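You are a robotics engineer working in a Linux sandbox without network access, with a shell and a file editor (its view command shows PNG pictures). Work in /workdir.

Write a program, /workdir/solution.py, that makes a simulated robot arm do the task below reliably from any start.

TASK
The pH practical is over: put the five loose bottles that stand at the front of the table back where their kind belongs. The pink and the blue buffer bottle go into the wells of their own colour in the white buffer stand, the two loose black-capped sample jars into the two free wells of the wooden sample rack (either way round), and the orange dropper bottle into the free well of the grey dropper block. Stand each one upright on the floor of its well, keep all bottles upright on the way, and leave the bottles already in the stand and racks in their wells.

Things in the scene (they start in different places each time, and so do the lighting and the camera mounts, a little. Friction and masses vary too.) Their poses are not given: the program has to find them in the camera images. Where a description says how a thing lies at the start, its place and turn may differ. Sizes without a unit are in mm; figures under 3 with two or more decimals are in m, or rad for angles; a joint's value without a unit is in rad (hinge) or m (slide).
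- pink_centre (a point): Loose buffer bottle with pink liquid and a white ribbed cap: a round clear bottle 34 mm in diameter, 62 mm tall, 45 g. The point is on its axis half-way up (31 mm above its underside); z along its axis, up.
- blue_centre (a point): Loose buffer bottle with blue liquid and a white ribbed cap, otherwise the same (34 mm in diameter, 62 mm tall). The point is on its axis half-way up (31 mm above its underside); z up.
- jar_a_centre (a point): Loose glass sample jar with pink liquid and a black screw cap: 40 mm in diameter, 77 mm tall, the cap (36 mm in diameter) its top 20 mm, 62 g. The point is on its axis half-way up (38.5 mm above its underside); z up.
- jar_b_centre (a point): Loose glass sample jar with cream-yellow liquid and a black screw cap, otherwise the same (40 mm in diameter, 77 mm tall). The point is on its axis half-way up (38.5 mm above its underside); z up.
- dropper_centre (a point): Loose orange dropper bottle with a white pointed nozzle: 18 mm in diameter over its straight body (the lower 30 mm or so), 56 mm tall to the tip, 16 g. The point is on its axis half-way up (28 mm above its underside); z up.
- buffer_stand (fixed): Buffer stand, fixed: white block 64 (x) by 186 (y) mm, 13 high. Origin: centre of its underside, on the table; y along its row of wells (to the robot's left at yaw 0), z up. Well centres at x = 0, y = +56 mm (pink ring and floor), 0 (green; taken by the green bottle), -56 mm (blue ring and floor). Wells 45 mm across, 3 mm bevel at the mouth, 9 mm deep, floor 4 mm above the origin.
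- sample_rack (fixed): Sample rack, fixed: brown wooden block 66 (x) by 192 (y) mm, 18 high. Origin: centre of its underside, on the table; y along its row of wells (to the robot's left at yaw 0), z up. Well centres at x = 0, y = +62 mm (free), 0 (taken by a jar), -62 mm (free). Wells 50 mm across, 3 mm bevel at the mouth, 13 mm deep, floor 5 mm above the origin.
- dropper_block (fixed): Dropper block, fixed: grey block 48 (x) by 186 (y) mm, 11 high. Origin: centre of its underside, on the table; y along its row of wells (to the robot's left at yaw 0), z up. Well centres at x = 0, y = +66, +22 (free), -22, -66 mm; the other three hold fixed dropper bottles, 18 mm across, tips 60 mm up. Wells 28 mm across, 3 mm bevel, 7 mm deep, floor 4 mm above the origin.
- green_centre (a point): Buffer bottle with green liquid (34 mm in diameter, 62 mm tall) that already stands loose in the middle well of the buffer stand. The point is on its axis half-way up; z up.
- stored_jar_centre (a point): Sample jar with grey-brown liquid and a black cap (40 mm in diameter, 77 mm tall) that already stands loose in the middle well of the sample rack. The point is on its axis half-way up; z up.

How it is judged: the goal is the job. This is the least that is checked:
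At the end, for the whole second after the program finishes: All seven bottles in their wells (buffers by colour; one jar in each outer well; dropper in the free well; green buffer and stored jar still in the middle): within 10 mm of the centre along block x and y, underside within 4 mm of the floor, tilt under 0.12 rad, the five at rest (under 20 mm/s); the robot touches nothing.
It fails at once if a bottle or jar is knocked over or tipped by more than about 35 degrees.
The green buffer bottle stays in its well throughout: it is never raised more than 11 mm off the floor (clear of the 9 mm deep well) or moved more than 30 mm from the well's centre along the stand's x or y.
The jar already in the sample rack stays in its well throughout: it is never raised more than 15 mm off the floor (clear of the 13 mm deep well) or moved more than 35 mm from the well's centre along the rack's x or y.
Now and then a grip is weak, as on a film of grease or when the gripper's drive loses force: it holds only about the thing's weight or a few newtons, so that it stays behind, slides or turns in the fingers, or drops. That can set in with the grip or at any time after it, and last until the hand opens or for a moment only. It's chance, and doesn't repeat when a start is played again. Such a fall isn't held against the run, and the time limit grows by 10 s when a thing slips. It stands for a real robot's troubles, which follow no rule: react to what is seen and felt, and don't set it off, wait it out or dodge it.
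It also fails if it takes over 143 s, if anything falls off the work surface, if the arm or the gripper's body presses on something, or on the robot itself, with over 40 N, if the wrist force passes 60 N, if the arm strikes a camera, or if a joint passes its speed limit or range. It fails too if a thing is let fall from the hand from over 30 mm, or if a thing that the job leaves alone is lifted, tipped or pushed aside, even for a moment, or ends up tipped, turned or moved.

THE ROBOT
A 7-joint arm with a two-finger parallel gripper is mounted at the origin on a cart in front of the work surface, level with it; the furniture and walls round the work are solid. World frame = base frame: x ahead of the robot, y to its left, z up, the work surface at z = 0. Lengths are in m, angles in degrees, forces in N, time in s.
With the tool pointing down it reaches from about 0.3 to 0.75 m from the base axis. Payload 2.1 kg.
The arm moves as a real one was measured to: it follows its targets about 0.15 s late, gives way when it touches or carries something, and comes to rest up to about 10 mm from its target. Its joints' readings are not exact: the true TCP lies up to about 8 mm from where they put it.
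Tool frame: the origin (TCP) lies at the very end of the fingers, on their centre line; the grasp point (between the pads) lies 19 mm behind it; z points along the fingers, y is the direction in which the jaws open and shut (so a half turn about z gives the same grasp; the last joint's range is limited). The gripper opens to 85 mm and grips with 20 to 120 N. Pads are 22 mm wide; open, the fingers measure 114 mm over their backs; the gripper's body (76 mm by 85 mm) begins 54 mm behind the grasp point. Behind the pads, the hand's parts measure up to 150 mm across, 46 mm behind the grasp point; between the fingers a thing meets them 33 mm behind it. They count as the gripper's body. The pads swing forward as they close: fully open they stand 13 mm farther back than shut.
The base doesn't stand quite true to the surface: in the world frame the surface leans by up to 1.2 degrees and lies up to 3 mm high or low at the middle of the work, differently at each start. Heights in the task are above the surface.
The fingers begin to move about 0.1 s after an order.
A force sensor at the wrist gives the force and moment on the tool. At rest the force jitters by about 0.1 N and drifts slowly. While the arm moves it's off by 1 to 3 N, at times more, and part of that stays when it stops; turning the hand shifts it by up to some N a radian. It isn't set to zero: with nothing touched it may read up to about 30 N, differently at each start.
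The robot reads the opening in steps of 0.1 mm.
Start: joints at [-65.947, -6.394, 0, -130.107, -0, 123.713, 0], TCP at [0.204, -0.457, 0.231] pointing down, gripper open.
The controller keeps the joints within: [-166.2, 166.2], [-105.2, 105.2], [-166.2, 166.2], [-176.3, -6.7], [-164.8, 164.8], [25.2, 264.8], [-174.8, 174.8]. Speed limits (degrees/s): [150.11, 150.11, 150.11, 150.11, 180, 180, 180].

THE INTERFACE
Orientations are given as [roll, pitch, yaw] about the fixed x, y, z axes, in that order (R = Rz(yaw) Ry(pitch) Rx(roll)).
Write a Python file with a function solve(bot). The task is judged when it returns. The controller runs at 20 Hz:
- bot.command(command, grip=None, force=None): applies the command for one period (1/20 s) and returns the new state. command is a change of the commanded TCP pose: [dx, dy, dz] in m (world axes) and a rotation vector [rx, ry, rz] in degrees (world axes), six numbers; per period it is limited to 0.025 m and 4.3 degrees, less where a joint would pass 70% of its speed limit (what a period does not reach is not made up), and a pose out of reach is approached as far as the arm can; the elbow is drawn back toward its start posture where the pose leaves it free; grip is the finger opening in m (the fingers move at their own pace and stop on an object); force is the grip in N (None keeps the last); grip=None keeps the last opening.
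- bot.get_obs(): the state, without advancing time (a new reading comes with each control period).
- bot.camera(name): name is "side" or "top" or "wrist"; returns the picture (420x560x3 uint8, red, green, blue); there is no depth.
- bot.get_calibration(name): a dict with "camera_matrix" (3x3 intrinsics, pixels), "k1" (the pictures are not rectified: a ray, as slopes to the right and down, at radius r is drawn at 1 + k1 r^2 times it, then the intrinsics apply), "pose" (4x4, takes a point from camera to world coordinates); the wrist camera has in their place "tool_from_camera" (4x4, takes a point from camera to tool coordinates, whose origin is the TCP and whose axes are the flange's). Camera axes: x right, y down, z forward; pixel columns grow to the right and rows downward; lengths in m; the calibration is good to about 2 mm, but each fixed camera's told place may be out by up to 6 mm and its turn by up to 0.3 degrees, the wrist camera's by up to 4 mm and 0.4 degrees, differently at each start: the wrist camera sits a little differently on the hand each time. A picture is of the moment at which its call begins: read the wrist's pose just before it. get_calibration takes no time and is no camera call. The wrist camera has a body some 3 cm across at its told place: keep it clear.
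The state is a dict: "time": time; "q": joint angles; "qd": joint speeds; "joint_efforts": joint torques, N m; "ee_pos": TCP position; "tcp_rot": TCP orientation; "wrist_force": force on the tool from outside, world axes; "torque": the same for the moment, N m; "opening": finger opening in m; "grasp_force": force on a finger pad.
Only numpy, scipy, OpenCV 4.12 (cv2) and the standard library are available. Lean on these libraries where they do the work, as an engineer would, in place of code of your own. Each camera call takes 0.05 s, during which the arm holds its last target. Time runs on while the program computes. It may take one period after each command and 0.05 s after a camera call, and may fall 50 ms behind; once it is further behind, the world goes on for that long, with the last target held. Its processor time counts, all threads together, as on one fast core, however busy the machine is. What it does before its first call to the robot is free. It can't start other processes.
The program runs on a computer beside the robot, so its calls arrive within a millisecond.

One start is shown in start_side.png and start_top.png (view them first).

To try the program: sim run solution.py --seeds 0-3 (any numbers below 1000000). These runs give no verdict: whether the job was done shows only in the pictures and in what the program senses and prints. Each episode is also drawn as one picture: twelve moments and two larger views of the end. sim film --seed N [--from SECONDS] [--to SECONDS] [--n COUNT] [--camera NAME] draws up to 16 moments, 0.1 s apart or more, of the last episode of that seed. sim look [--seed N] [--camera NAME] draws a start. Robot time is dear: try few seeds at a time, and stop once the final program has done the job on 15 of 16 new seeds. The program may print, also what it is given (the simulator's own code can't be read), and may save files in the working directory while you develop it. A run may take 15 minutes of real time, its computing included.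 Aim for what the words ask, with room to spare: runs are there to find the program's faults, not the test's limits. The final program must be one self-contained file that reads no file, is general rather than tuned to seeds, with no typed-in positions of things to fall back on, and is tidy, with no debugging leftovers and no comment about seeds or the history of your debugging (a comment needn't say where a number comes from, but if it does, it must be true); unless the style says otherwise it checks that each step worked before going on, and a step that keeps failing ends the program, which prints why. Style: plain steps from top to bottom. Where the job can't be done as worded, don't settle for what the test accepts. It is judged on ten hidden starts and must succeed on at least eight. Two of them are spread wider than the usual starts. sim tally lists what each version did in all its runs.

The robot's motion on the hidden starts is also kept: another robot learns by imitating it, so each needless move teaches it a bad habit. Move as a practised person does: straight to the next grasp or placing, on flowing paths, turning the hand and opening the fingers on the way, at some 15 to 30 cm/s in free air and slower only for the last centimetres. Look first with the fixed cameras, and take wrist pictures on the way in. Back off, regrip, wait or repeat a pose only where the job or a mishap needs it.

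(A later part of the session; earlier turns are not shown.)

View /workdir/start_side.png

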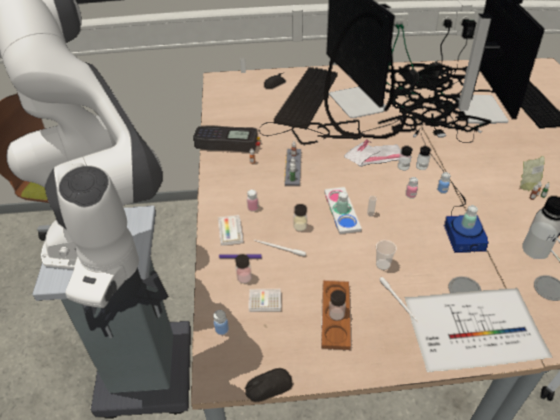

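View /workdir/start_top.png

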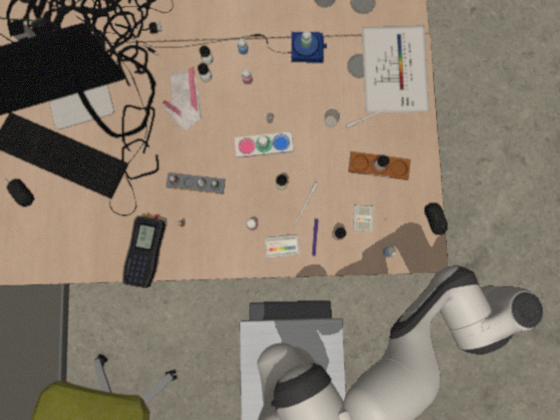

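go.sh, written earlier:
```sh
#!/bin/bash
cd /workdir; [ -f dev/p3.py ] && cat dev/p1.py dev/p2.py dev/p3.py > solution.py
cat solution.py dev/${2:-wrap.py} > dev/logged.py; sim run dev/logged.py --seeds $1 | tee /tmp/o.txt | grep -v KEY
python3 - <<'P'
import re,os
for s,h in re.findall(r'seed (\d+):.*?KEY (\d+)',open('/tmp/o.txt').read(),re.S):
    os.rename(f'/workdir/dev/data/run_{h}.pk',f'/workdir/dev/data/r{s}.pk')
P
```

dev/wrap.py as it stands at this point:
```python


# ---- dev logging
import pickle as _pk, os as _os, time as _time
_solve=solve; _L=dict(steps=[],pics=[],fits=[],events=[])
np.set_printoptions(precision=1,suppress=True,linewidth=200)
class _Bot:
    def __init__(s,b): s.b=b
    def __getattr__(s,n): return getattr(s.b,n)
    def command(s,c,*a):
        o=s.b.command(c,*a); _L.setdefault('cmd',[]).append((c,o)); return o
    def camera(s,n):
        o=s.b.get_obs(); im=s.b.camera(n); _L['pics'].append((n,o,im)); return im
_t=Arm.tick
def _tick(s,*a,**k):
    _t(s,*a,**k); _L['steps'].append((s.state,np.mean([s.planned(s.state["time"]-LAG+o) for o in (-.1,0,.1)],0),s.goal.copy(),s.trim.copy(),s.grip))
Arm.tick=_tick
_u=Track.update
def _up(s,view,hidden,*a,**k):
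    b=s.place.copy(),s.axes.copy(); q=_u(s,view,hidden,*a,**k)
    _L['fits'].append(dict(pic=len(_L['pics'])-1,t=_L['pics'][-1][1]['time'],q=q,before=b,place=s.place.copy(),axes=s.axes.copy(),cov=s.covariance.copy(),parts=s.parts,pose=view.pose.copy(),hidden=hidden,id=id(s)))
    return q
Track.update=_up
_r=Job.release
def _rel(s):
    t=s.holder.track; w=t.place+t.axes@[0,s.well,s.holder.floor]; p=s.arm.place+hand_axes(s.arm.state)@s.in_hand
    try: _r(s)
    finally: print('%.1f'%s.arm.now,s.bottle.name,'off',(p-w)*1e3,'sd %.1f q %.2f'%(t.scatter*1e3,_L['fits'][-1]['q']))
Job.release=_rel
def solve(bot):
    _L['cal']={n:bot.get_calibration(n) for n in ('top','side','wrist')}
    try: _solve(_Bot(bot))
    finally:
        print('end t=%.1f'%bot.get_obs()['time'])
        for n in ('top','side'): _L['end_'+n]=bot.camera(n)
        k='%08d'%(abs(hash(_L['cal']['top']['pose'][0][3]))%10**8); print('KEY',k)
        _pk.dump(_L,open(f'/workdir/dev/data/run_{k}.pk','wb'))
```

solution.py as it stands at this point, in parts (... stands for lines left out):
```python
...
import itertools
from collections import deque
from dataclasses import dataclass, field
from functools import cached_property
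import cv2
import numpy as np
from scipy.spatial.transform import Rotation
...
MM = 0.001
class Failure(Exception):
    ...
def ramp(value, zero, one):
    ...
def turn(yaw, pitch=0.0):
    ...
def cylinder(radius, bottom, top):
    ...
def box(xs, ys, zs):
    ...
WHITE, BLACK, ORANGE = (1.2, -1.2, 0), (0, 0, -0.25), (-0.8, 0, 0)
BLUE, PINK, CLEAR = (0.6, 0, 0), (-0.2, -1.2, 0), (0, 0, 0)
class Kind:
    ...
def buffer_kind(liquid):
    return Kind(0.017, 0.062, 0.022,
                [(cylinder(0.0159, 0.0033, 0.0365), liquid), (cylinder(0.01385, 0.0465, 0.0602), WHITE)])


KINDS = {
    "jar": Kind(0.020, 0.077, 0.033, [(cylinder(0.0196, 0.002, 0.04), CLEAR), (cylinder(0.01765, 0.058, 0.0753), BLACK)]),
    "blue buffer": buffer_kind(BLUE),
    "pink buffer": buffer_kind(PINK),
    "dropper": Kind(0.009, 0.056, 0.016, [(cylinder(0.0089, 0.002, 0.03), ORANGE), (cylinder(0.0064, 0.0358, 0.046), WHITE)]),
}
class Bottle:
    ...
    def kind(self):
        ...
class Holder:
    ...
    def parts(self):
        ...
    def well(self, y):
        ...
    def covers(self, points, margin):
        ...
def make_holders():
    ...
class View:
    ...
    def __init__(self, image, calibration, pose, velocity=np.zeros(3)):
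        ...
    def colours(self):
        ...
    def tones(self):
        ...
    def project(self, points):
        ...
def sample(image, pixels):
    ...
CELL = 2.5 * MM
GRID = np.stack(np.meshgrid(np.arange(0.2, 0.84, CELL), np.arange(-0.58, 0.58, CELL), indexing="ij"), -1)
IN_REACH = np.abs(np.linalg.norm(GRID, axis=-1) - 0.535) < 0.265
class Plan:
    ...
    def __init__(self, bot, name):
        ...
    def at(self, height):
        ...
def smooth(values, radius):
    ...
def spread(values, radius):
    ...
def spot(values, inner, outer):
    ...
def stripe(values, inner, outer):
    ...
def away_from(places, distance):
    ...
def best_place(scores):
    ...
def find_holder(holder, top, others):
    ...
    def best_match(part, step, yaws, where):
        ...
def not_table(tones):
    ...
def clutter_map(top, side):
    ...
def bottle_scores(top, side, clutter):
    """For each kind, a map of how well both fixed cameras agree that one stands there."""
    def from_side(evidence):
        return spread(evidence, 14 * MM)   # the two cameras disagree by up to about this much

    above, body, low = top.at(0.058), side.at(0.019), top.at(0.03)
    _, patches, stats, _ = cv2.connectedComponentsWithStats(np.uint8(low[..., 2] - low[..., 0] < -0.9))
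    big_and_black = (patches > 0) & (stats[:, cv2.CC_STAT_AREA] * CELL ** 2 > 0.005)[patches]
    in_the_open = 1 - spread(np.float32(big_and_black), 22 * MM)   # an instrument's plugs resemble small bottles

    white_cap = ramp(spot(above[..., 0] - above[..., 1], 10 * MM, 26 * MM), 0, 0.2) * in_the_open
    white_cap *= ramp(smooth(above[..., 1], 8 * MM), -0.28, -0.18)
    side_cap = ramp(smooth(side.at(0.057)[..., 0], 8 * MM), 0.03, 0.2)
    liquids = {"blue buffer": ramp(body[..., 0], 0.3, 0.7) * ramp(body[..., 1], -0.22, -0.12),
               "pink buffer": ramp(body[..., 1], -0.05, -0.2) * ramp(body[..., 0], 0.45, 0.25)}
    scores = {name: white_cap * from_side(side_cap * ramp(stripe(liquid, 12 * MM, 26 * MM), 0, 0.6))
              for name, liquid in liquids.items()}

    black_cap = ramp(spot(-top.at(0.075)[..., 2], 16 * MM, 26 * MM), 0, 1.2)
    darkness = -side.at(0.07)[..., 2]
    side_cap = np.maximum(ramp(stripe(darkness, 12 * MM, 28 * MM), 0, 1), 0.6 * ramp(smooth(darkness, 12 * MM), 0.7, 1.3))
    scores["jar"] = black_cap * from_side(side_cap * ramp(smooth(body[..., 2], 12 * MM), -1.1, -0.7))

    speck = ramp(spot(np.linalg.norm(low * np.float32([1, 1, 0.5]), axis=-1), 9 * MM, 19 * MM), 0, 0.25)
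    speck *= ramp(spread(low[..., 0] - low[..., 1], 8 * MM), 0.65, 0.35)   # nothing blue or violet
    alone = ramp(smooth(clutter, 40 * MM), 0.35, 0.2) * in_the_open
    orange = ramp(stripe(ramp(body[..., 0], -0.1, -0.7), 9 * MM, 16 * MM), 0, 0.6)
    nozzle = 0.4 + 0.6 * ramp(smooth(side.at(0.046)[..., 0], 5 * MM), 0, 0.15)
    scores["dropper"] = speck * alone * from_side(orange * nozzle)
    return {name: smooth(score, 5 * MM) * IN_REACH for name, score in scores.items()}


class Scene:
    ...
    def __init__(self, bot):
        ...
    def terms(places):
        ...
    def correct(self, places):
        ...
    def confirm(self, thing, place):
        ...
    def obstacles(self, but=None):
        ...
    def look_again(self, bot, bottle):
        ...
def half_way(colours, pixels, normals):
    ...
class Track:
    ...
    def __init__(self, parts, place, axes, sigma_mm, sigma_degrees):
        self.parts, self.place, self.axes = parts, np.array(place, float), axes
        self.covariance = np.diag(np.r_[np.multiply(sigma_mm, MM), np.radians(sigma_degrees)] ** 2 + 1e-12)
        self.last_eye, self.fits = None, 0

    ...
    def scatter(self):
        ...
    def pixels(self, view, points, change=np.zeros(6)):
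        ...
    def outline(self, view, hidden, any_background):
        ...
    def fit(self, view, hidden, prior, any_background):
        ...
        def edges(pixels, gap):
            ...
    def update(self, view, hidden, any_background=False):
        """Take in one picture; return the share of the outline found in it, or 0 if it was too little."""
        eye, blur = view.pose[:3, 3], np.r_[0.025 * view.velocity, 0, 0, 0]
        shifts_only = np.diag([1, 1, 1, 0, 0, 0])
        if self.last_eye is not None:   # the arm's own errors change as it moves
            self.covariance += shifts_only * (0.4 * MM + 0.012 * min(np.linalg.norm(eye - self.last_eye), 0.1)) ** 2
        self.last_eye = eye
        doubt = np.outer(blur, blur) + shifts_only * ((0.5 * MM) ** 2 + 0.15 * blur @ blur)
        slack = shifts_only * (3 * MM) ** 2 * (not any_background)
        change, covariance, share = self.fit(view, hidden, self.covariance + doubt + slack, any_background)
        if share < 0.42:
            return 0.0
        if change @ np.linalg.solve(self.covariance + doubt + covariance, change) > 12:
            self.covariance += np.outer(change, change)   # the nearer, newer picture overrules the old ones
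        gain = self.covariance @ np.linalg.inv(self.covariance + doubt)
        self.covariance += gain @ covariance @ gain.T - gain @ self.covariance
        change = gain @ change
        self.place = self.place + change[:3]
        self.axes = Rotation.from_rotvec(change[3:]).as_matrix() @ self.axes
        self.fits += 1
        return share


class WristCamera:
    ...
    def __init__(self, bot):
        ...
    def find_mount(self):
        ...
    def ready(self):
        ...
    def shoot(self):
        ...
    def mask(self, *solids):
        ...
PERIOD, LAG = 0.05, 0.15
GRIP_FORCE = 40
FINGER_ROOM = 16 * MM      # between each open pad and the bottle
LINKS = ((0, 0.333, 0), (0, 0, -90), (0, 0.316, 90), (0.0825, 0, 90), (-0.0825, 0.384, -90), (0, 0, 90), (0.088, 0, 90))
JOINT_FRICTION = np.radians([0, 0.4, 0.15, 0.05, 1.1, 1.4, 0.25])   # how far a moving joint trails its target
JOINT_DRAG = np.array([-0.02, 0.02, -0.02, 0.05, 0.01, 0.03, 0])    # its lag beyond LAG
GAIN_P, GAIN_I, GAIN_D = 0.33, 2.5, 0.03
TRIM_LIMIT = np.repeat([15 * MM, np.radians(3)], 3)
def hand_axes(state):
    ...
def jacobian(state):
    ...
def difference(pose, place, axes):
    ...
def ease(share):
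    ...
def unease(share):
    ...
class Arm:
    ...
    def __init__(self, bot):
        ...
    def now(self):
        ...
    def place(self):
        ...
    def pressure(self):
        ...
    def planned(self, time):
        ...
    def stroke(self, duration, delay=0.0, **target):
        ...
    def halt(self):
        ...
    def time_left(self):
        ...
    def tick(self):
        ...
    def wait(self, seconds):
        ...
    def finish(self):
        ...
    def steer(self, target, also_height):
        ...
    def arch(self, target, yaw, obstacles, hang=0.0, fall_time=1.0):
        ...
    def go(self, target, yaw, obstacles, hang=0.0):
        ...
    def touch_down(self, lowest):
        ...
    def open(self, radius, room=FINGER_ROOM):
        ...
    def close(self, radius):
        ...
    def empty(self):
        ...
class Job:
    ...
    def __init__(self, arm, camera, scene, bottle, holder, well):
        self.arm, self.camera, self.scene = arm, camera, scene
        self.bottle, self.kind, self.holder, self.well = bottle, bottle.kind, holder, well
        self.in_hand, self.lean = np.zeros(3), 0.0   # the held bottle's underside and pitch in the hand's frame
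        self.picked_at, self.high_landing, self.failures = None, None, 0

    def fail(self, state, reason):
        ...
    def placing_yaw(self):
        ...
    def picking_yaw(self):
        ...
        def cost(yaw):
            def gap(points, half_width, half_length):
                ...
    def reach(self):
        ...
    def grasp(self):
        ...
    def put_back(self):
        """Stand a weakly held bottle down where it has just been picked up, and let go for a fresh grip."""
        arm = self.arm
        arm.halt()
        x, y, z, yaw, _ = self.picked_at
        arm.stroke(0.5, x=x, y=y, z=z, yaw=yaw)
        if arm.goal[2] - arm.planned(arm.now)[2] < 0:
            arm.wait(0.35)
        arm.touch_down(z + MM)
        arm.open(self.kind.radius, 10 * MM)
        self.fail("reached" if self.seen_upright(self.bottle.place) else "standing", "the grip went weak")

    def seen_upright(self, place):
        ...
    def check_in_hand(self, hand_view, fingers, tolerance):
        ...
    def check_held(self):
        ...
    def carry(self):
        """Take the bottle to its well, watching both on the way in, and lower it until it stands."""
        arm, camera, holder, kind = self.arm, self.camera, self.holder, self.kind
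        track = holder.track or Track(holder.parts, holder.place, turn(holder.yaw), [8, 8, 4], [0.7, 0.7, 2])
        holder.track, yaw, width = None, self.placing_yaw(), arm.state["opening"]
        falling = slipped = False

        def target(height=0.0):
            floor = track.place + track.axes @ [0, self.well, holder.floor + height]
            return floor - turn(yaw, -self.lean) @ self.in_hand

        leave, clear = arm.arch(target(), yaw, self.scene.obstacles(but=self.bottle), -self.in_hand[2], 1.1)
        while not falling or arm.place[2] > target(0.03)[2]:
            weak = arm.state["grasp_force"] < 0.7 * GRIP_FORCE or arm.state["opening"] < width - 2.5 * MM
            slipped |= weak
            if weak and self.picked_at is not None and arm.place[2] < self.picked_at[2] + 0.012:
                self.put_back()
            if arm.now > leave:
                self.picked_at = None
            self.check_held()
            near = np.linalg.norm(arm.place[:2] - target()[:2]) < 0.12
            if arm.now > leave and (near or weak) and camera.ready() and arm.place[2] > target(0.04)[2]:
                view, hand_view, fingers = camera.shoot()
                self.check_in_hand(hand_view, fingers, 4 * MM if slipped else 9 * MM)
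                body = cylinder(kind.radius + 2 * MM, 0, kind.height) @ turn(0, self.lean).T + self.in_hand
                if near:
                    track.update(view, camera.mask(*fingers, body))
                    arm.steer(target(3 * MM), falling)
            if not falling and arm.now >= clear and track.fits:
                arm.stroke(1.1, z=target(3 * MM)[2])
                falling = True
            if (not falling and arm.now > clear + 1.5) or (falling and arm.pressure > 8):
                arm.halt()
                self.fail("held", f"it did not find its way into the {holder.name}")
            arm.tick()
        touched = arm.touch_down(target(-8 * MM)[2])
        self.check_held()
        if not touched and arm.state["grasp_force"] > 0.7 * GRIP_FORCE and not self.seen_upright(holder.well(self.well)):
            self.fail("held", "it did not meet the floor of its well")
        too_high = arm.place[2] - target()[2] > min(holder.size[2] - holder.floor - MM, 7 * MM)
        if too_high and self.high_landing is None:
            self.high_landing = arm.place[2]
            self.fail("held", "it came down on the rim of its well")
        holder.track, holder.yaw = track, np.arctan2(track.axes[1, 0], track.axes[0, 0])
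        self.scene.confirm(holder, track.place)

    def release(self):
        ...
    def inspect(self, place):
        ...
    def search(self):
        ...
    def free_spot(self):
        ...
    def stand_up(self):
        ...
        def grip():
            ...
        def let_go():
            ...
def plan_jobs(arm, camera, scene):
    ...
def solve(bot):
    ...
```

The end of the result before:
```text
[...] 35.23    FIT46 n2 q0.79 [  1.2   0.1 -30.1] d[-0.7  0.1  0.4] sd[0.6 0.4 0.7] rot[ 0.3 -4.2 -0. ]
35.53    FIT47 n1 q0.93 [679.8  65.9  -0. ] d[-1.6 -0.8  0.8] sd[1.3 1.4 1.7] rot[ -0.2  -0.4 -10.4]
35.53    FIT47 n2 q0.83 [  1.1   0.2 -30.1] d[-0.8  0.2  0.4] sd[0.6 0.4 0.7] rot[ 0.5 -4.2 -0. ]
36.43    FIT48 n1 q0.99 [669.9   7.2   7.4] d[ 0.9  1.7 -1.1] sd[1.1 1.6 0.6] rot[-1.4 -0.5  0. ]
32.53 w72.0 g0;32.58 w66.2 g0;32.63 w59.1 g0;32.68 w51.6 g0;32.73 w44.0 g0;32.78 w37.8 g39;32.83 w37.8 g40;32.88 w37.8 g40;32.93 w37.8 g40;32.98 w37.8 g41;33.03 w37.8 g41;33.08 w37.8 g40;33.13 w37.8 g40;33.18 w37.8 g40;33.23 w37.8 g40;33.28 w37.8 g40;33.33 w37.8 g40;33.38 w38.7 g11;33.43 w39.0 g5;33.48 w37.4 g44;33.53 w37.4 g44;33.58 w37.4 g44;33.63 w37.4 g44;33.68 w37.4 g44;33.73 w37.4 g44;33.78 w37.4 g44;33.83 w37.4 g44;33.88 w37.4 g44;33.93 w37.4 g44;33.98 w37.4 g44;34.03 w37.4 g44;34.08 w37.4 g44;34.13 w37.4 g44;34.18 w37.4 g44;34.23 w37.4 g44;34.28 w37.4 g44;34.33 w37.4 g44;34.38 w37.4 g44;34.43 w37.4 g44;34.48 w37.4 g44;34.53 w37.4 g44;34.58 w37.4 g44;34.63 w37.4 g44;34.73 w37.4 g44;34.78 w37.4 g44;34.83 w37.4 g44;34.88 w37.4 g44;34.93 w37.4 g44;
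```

```bash
cd /workdir; python3 - <<'E'
s=open('solution.py').read()
def rep(a,b):
    global s
    assert s.count(a)==1,a
    s=s.replace(a,b)
rep('''        self.last_eye, self.fits = None, 0
''','''        self.last_eye, self.fits = None, 0   # fits counts the latest pictures that agree with each other
''')
rep('''   # the nearer, newer picture overrules the old ones
''','''   # the nearer, newer picture overrules the old ones
            self.fits = 0
''')
rep('''        falling = slipped = False
''','''        track.fits, falling, slipped = 0, False, False
''')
rep('''            if (not falling and arm.now > clear + 1.5) or (falling and arm.pressure > 8):
''','''            unsure = track.fits < 2 and arm.place[2] < target(0.04)[2]
            if (unsure or arm.pressure > 8) if falling else arm.now > clear + 1.5:
''')
rep('''        if too_high and self.high_landing is None:
            self.high_landing = arm.place[2]
''','''        if too_high and not slipped and not self.landed_high:
            self.landed_high = True   # a second landing at the same height, aimed afresh, is the floor
''')
rep("self.picked_at, self.high_landing, self.failures = None, None, 0","self.picked_at, self.landed_high, self.failures = None, False, 0")
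rep('''        if arm.goal[2] - arm.planned(arm.now)[2] < 0:
            arm.wait(0.35)
''','''        arm.wait(0.35)
''')
open('solution.py','w').write(s)
E
cat > dev/drop_tail.py <<'E'

# inject: let the named bottle slip once, DELAY s into its carry
_c=Job.carry; _done=[]
def _carry(s):
    if not _done and s.bottle.name==WHO:
        _done.append(1); b=s.arm.bot; t0=s.arm.now+DELAY; w=s.arm.state['opening']; old=b.command
        def cmd(c,g,f):
            t=b.get_obs()['time']
            return old(c,w+.003 if t0<t<t0+.45 else g,f)
        b.command=cmd
    _c(s)
Job.carry=_carry
for _n in ('search','stand_up','inspect'):
    def _w(n):
        f=getattr(Job,n)
        def g(s,*a):
            print('%.1f >'%s.arm.now,n,s.bottle.place*1e3); r=f(s,*a); print('%.1f <'%s.arm.now,n,s.bottle.state,s.bottle.place*1e3,'head %.0f'%np.degrees(s.bottle.heading)); return r
        setattr(Job,n,g)
    _w(_n)
E
cat > dev/drop.sh <<'E'
#!/bin/bash
cd /workdir; (cat dev/wrap.py; echo "WHO='$2'; DELAY=$3"; cat dev/drop_tail.py) > dev/drop.py; dev/go.sh $1 drop.py | grep -v printed
E
chmod +x dev/drop.sh; dev/drop.sh 101 "pink buffer" 1.0
```

```text
seed 101: stopped at 69.07 s: the program stopped with an error, or used up its computing time (69.07 s, 1.57 s of it while the program computed)
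  peaks (forces smoothed over 0.04 s; joint_speed as a share of its limit): {'wrist_N': 12.0, 'joint_speed': 0.7}
    Traceback (most recent call last):
      File "/workdir/dev/logged.py", line 1041, in solve
        _pk.dump(_L,open(f'/workdir/dev/data/run_{k}.pk','wb'))
        ~~~~~~~~^^^^^^^^^^^^^^^^^^^^^^^^^^^^^^^^^^^^^^^^^^^^^^^
    OSError: [Errno 27] File too large
    5.6 s, pink buffer: it slid out of the fingers.
    5.6 > search [476.2 -83.5   1.6]
    5.6 > inspect [476.2 -83.5   1.6]
    8.1 < inspect lost [476.2 -83.5   1.6] head 0
    11.0 > inspect [ 502.4 -160.2    1.4]
    14.5 < inspect lying [ 476.2 -175.7   14.6] head 27
    14.5 < search lying [ 476.2 -175.7   14.6] head 27
    14.5 > stand_up [ 476.2 -175.7   14.6]
    32.3 < stand_up standing [ 369.2 -270.4    1.5] head 27
    The pink buffer has shifted in the fingers.
    39.0 pink buffer off [-1.1  4.2  1.8] sd 1.1 q 0.85
    47.0 jar off [0.9 0.7 0.6] sd 1.3 q 1.00
    53.8 blue buffer off [1.6 0.6 0.6] sd 2.5 q 0.93
    59.3 dropper off [-0.5 -0.3 -2. ] sd 1.2 q 0.50
    67.6 jar off [0.9 0.8 1.4] sd 1.4 q 0.99
    All five bottles stand in their wells.
    end t=69.0
seed 101 drawn, picture: /workdir/pics/film_116_101.png
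1 run
```

```bash
cd /workdir; sim film --seed 101 --from 5 --to 35 --n 16 --camera side; ls -t pics | head -2; rm dev/data/run_*; ls -la dev/data/r10*
```

View /workdir/pics/film_116_101.png

```text
picture: /workdir/pics/part_0_101.png
part_0_101.png
film_116_101.png
-rw-r--r-- 1 agent agent 52367560 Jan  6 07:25 dev/data/r10.pk
-rw-r--r-- 1 agent agent 52479000 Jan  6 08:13 dev/data/r100.pk
-rw-r--r-- 1 agent agent 67108864 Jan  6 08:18 dev/data/r101.pk
-rw-r--r-- 1 agent agent 50332153 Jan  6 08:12 dev/data/r102.pk
-rw-r--r-- 1 agent agent 53184991 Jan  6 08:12 dev/data/r103.pk
-rw-r--r-- 1 agent agent 53139439 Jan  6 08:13 dev/data/r104.pk
-rw-r--r-- 1 agent agent 49623276 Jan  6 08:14 dev/data/r105.pk
-rw-r--r-- 1 agent agent 52463978 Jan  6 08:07 dev/data/r107.pk
rm: cannot remove 'dev/data/run_*': No such file or directory
```

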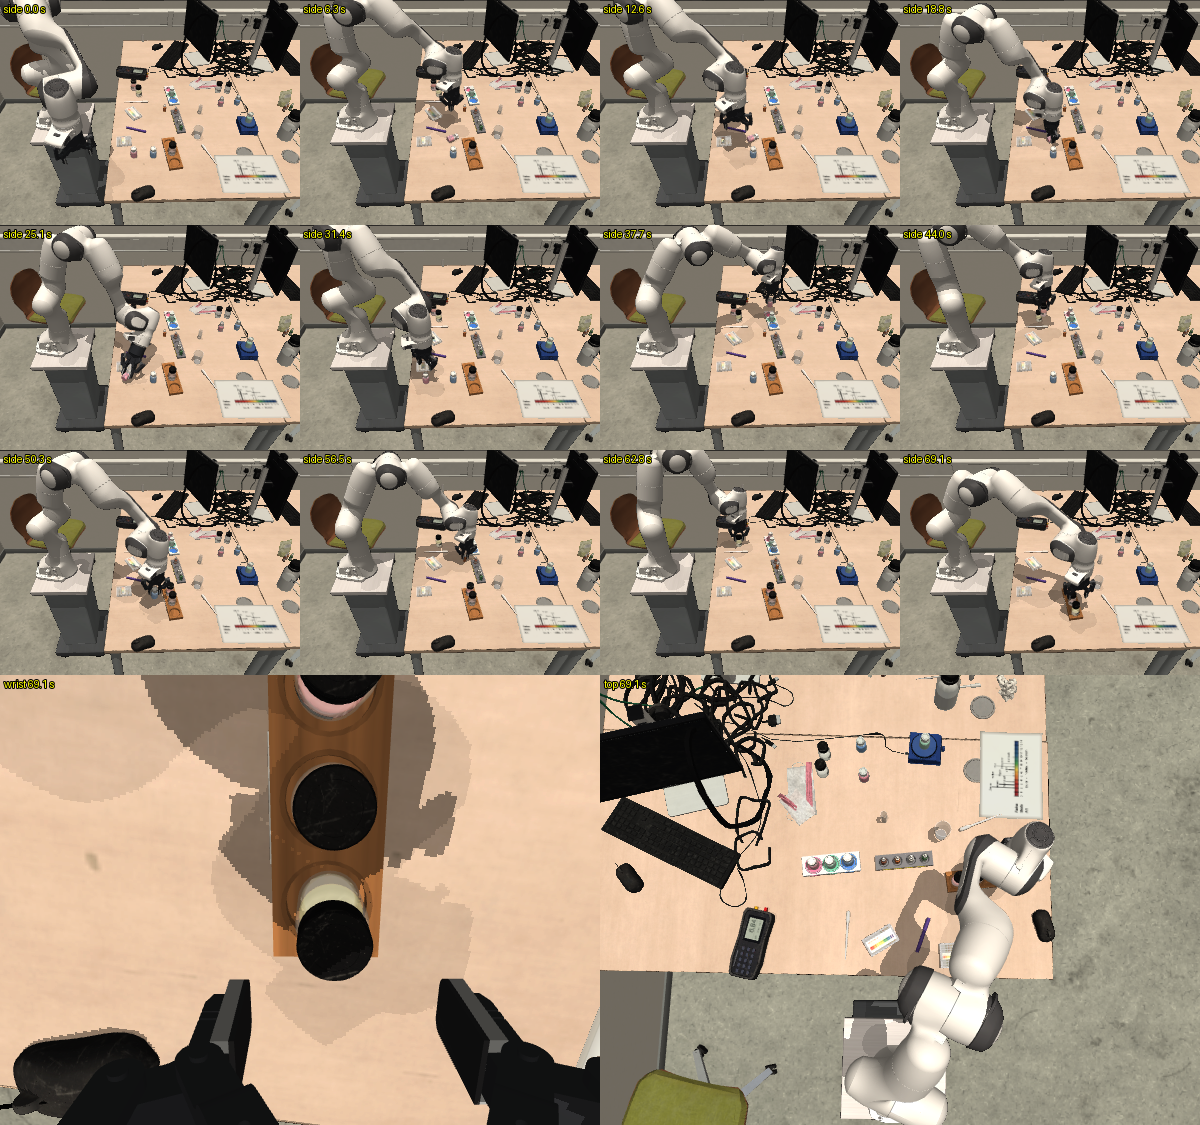

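View /workdir/pics/part_0_101.png

```bash
cd /workdir; python3 - <<'E'
s=open('dev/wrap.py').read()
s=s.replace("        _pk.dump(_L,open(f'/workdir/dev/data/run_{k}.pk','wb'))","""        _b=_pk.dumps(_L)
        for i in range(0,len(_b),50000000): open(f'/workdir/dev/data/run_{k}.{i//50000000:02d}','wb').write(_b[i:i+50000000])""")
s=s.replace("    _L['fits'].append(dict(","    _L['fits'].append(dict(")
open('dev/wrap.py','w').write(s)
s=open('dev/go.sh').read()
s=s.replace("    os.rename(f'/workdir/dev/data/run_{h}.pk',f'/workdir/dev/data/r{s}.pk')","    os.system(f'cd /workdir/dev/data; cat run_{h}.* > r{s}.pk; rm run_{h}.*')")
open('dev/go.sh','w').write(s)
E
rm dev/data/r101.pk; df -h /workdir | tail -1; dev/drop.sh 102 jar 1.2;  dev/drop.sh 104 dropper 1.2; dev/drop.sh 105 "blue buffer" 1.9
```

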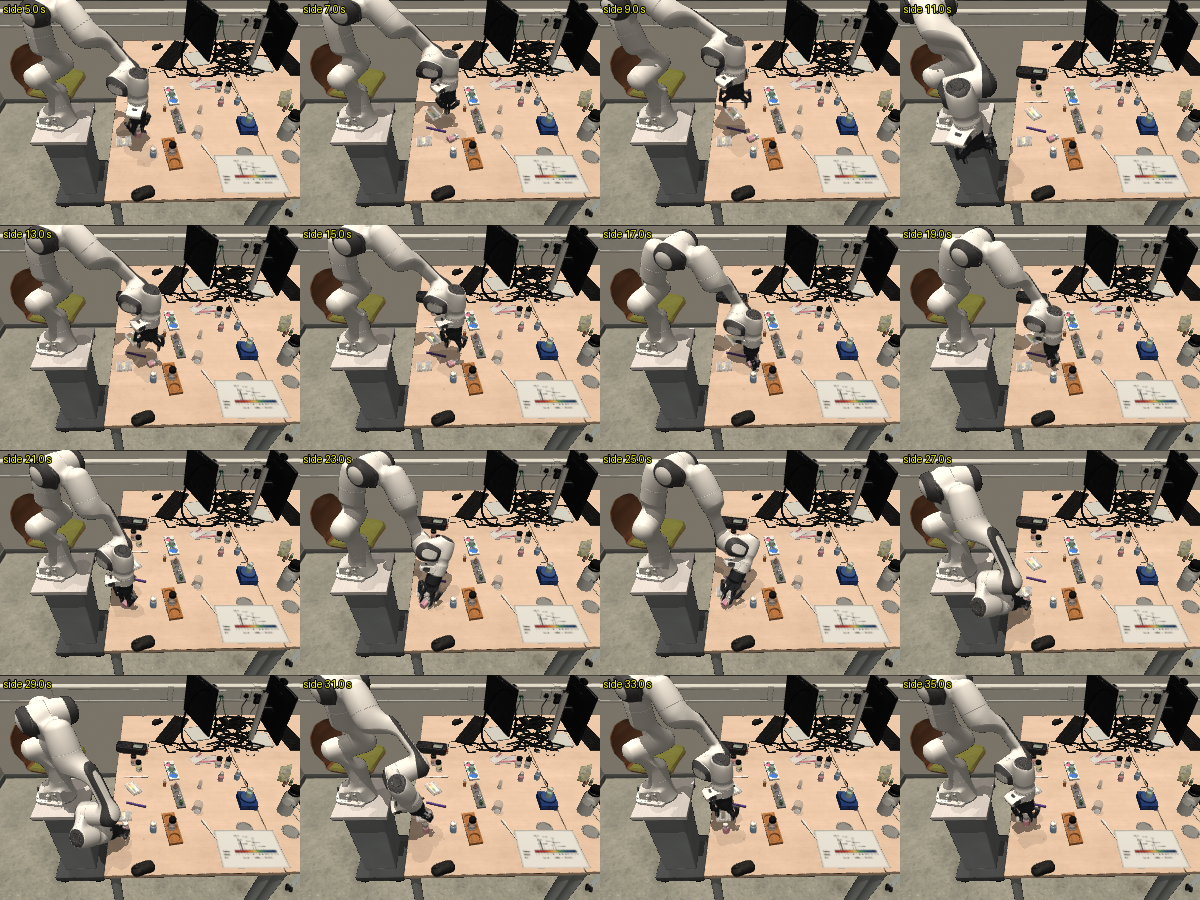

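```text
/dev/vda        252G  4.2G   77G   6% /
seed 102: ran (72.15 s, 1.75 s of it while the program computed)
  peaks (forces smoothed over 0.04 s; joint_speed as a share of its limit): {'wrist_N': 10.51, 'joint_speed': 0.48}
    7.2 pink buffer off [ 0.1 -0.3 -1.7] sd 1.1 q 0.67
    14.0 dropper off [0.2 0.6 1.8] sd 1.6 q 0.78
    18.7 s, jar: it slid out of the fingers.
    18.7 > search [643.8 103.    5.3]
    18.7 > inspect [643.8 103.    5.3]
    21.1 < inspect lost [643.8 103.    5.3] head 0
    25.1 > inspect [586.1  62.    3.4]
    29.6 < inspect lying [572.6 101.8  25.3] head -70
    29.6 < search lying [572.6 101.8  25.3] head -70
    29.6 > stand_up [572.6 101.8  25.3]
    47.6 < stand_up standing [571.3  -1.    2.8] head -70
    52.5 jar off [1.1 0.  1.8] sd 1.2 q 0.99
    56.9 s, jar: the grip went weak.
    60.5 jar off [ 0.6 -1.2  2.5] sd 2.5 q 1.00
    69.1 blue buffer off [ 1.2 -0.2 -1.9] sd 3.3 q 0.69
    All five bottles stand in their wells.
    end t=70.5
seed 102 drawn, picture: /workdir/pics/film_117_102.png
1 run
seed 104: ran (73.97 s, 1.67 s of it while the program computed)
  peaks (forces smoothed over 0.04 s; joint_speed as a share of its limit): {'wrist_N': 9.06, 'joint_speed': 0.7}
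    6.8 jar off [1.4 0.4 0.3] sd 1.1 q 1.00
    13.0 pink buffer off [ 0.1  0.7 -2.7] sd 1.3 q 0.86
    18.7 s, dropper: it slid out of the fingers.
    18.7 > search [592.8 263.9   9.9]
    18.7 > inspect [592.8 263.9   9.9]
    21.3 < inspect lost [592.8 263.9   9.9] head 0
    25.8 > inspect [544.2 307.1   7.3]
    31.2 < inspect lying [538.7 291.3  22.9] head 66
    31.2 < search lying [538.7 291.3  22.9] head 66
    31.2 > stand_up [538.7 291.3  22.9]
    50.3 < stand_up standing [393.5 249.    7.1] head 66
    55.3 dropper off [0.8 0.5 4.2] sd 1.8 q 0.00
    55.3 s, dropper: it is not seen standing in its well.
    55.3 > search [615.3 267.1  15.6]
    55.3 > inspect [615.3 267.1  15.6]
    58.0 < inspect stored [614.5 266.6  11.4] head 66
    58.0 < search stored [614.5 266.6  11.4] head 66
    64.6 blue buffer off [0.9 0.4 0.5] sd 2.1 q 0.96
    71.1 jar off [1.  0.1 0.6] sd 2.2 q 1.00
    All five bottles stand in their wells.
    end t=72.5
seed 104 drawn, picture: /workdir/pics/film_118_104.png
1 run
seed 105: ran (77.96 s, 3.46 s of it while the program computed)
  peaks (forces smoothed over 0.04 s; joint_speed as a share of its limit): {'wrist_N': 21.7, 'joint_speed': 0.43}
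    8.8 jar off [-0.5  0.4 -2.1] sd 1.3 q 0.99
    15.9 pink buffer off [ 0.8 -0.2 -0.7] sd 1.0 q 0.80
    The blue buffer has shifted in the fingers.
    20.5 s, blue buffer: it did not find its way into the buffer stand.
    21.0 s, blue buffer: it slid out of the fingers.
    21.0 > search [ 529.8 -122.3    6.6]
    21.0 > inspect [ 529.8 -122.3    6.6]
    23.5 < inspect lost [ 529.8 -122.3    6.6] head 0
    26.3 > inspect [ 573.7 -118.5    6.8]
    30.1 < inspect lost [ 573.7 -118.5    6.8] head 0
    30.1 s, blue buffer: it is not where the fixed cameras suggest.
    36.4 jar off [ 0.7 -0.7  0.4] sd 2.3 q 0.99
    44.2 dropper off [ 1.2 -0.2 -1.4] sd 1.2 q 0.88
    44.2 > search [ 573.7 -118.5    6.8]
    44.2 > inspect [ 573.7 -118.5    6.8]
    47.0 < inspect lost [ 573.7 -118.5    6.8] head 0
    50.1 > inspect [ 543.6 -116.2    7.1]
    53.9 < inspect lost [ 543.6 -116.2    7.1] head 0
    53.9 s, blue buffer: it is not where the fixed cameras suggest.
    53.9 > search [ 543.6 -116.2    7.1]
    53.9 > inspect [ 543.6 -116.2    7.1]
    56.2 < inspect lost [ 543.6 -116.2    7.1] head 0
    59.0 > inspect [734.8 202.1   7.1]
    64.5 < inspect lost [734.8 202.1   7.1] head 0
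    64.5 s, blue buffer: it is not where the fixed cameras suggest.
    64.5 > search [734.8 202.1   7.1]
    64.5 > inspect [734.8 202.1   7.1]
    66.9 < inspect lost [734.8 202.1   7.1] head 0
    71.6 > inspect [ 603.8 -121.5    7.2]
    75.5 < inspect lost [ 603.8 -121.5    7.2] head 0
    75.5 s, blue buffer: it is not where the fixed cameras suggest.
    Giving up: the blue buffer keeps failing.
    end t=76.5
seed 105 drawn, picture: /workdir/pics/film_119_105.png
1 run
```

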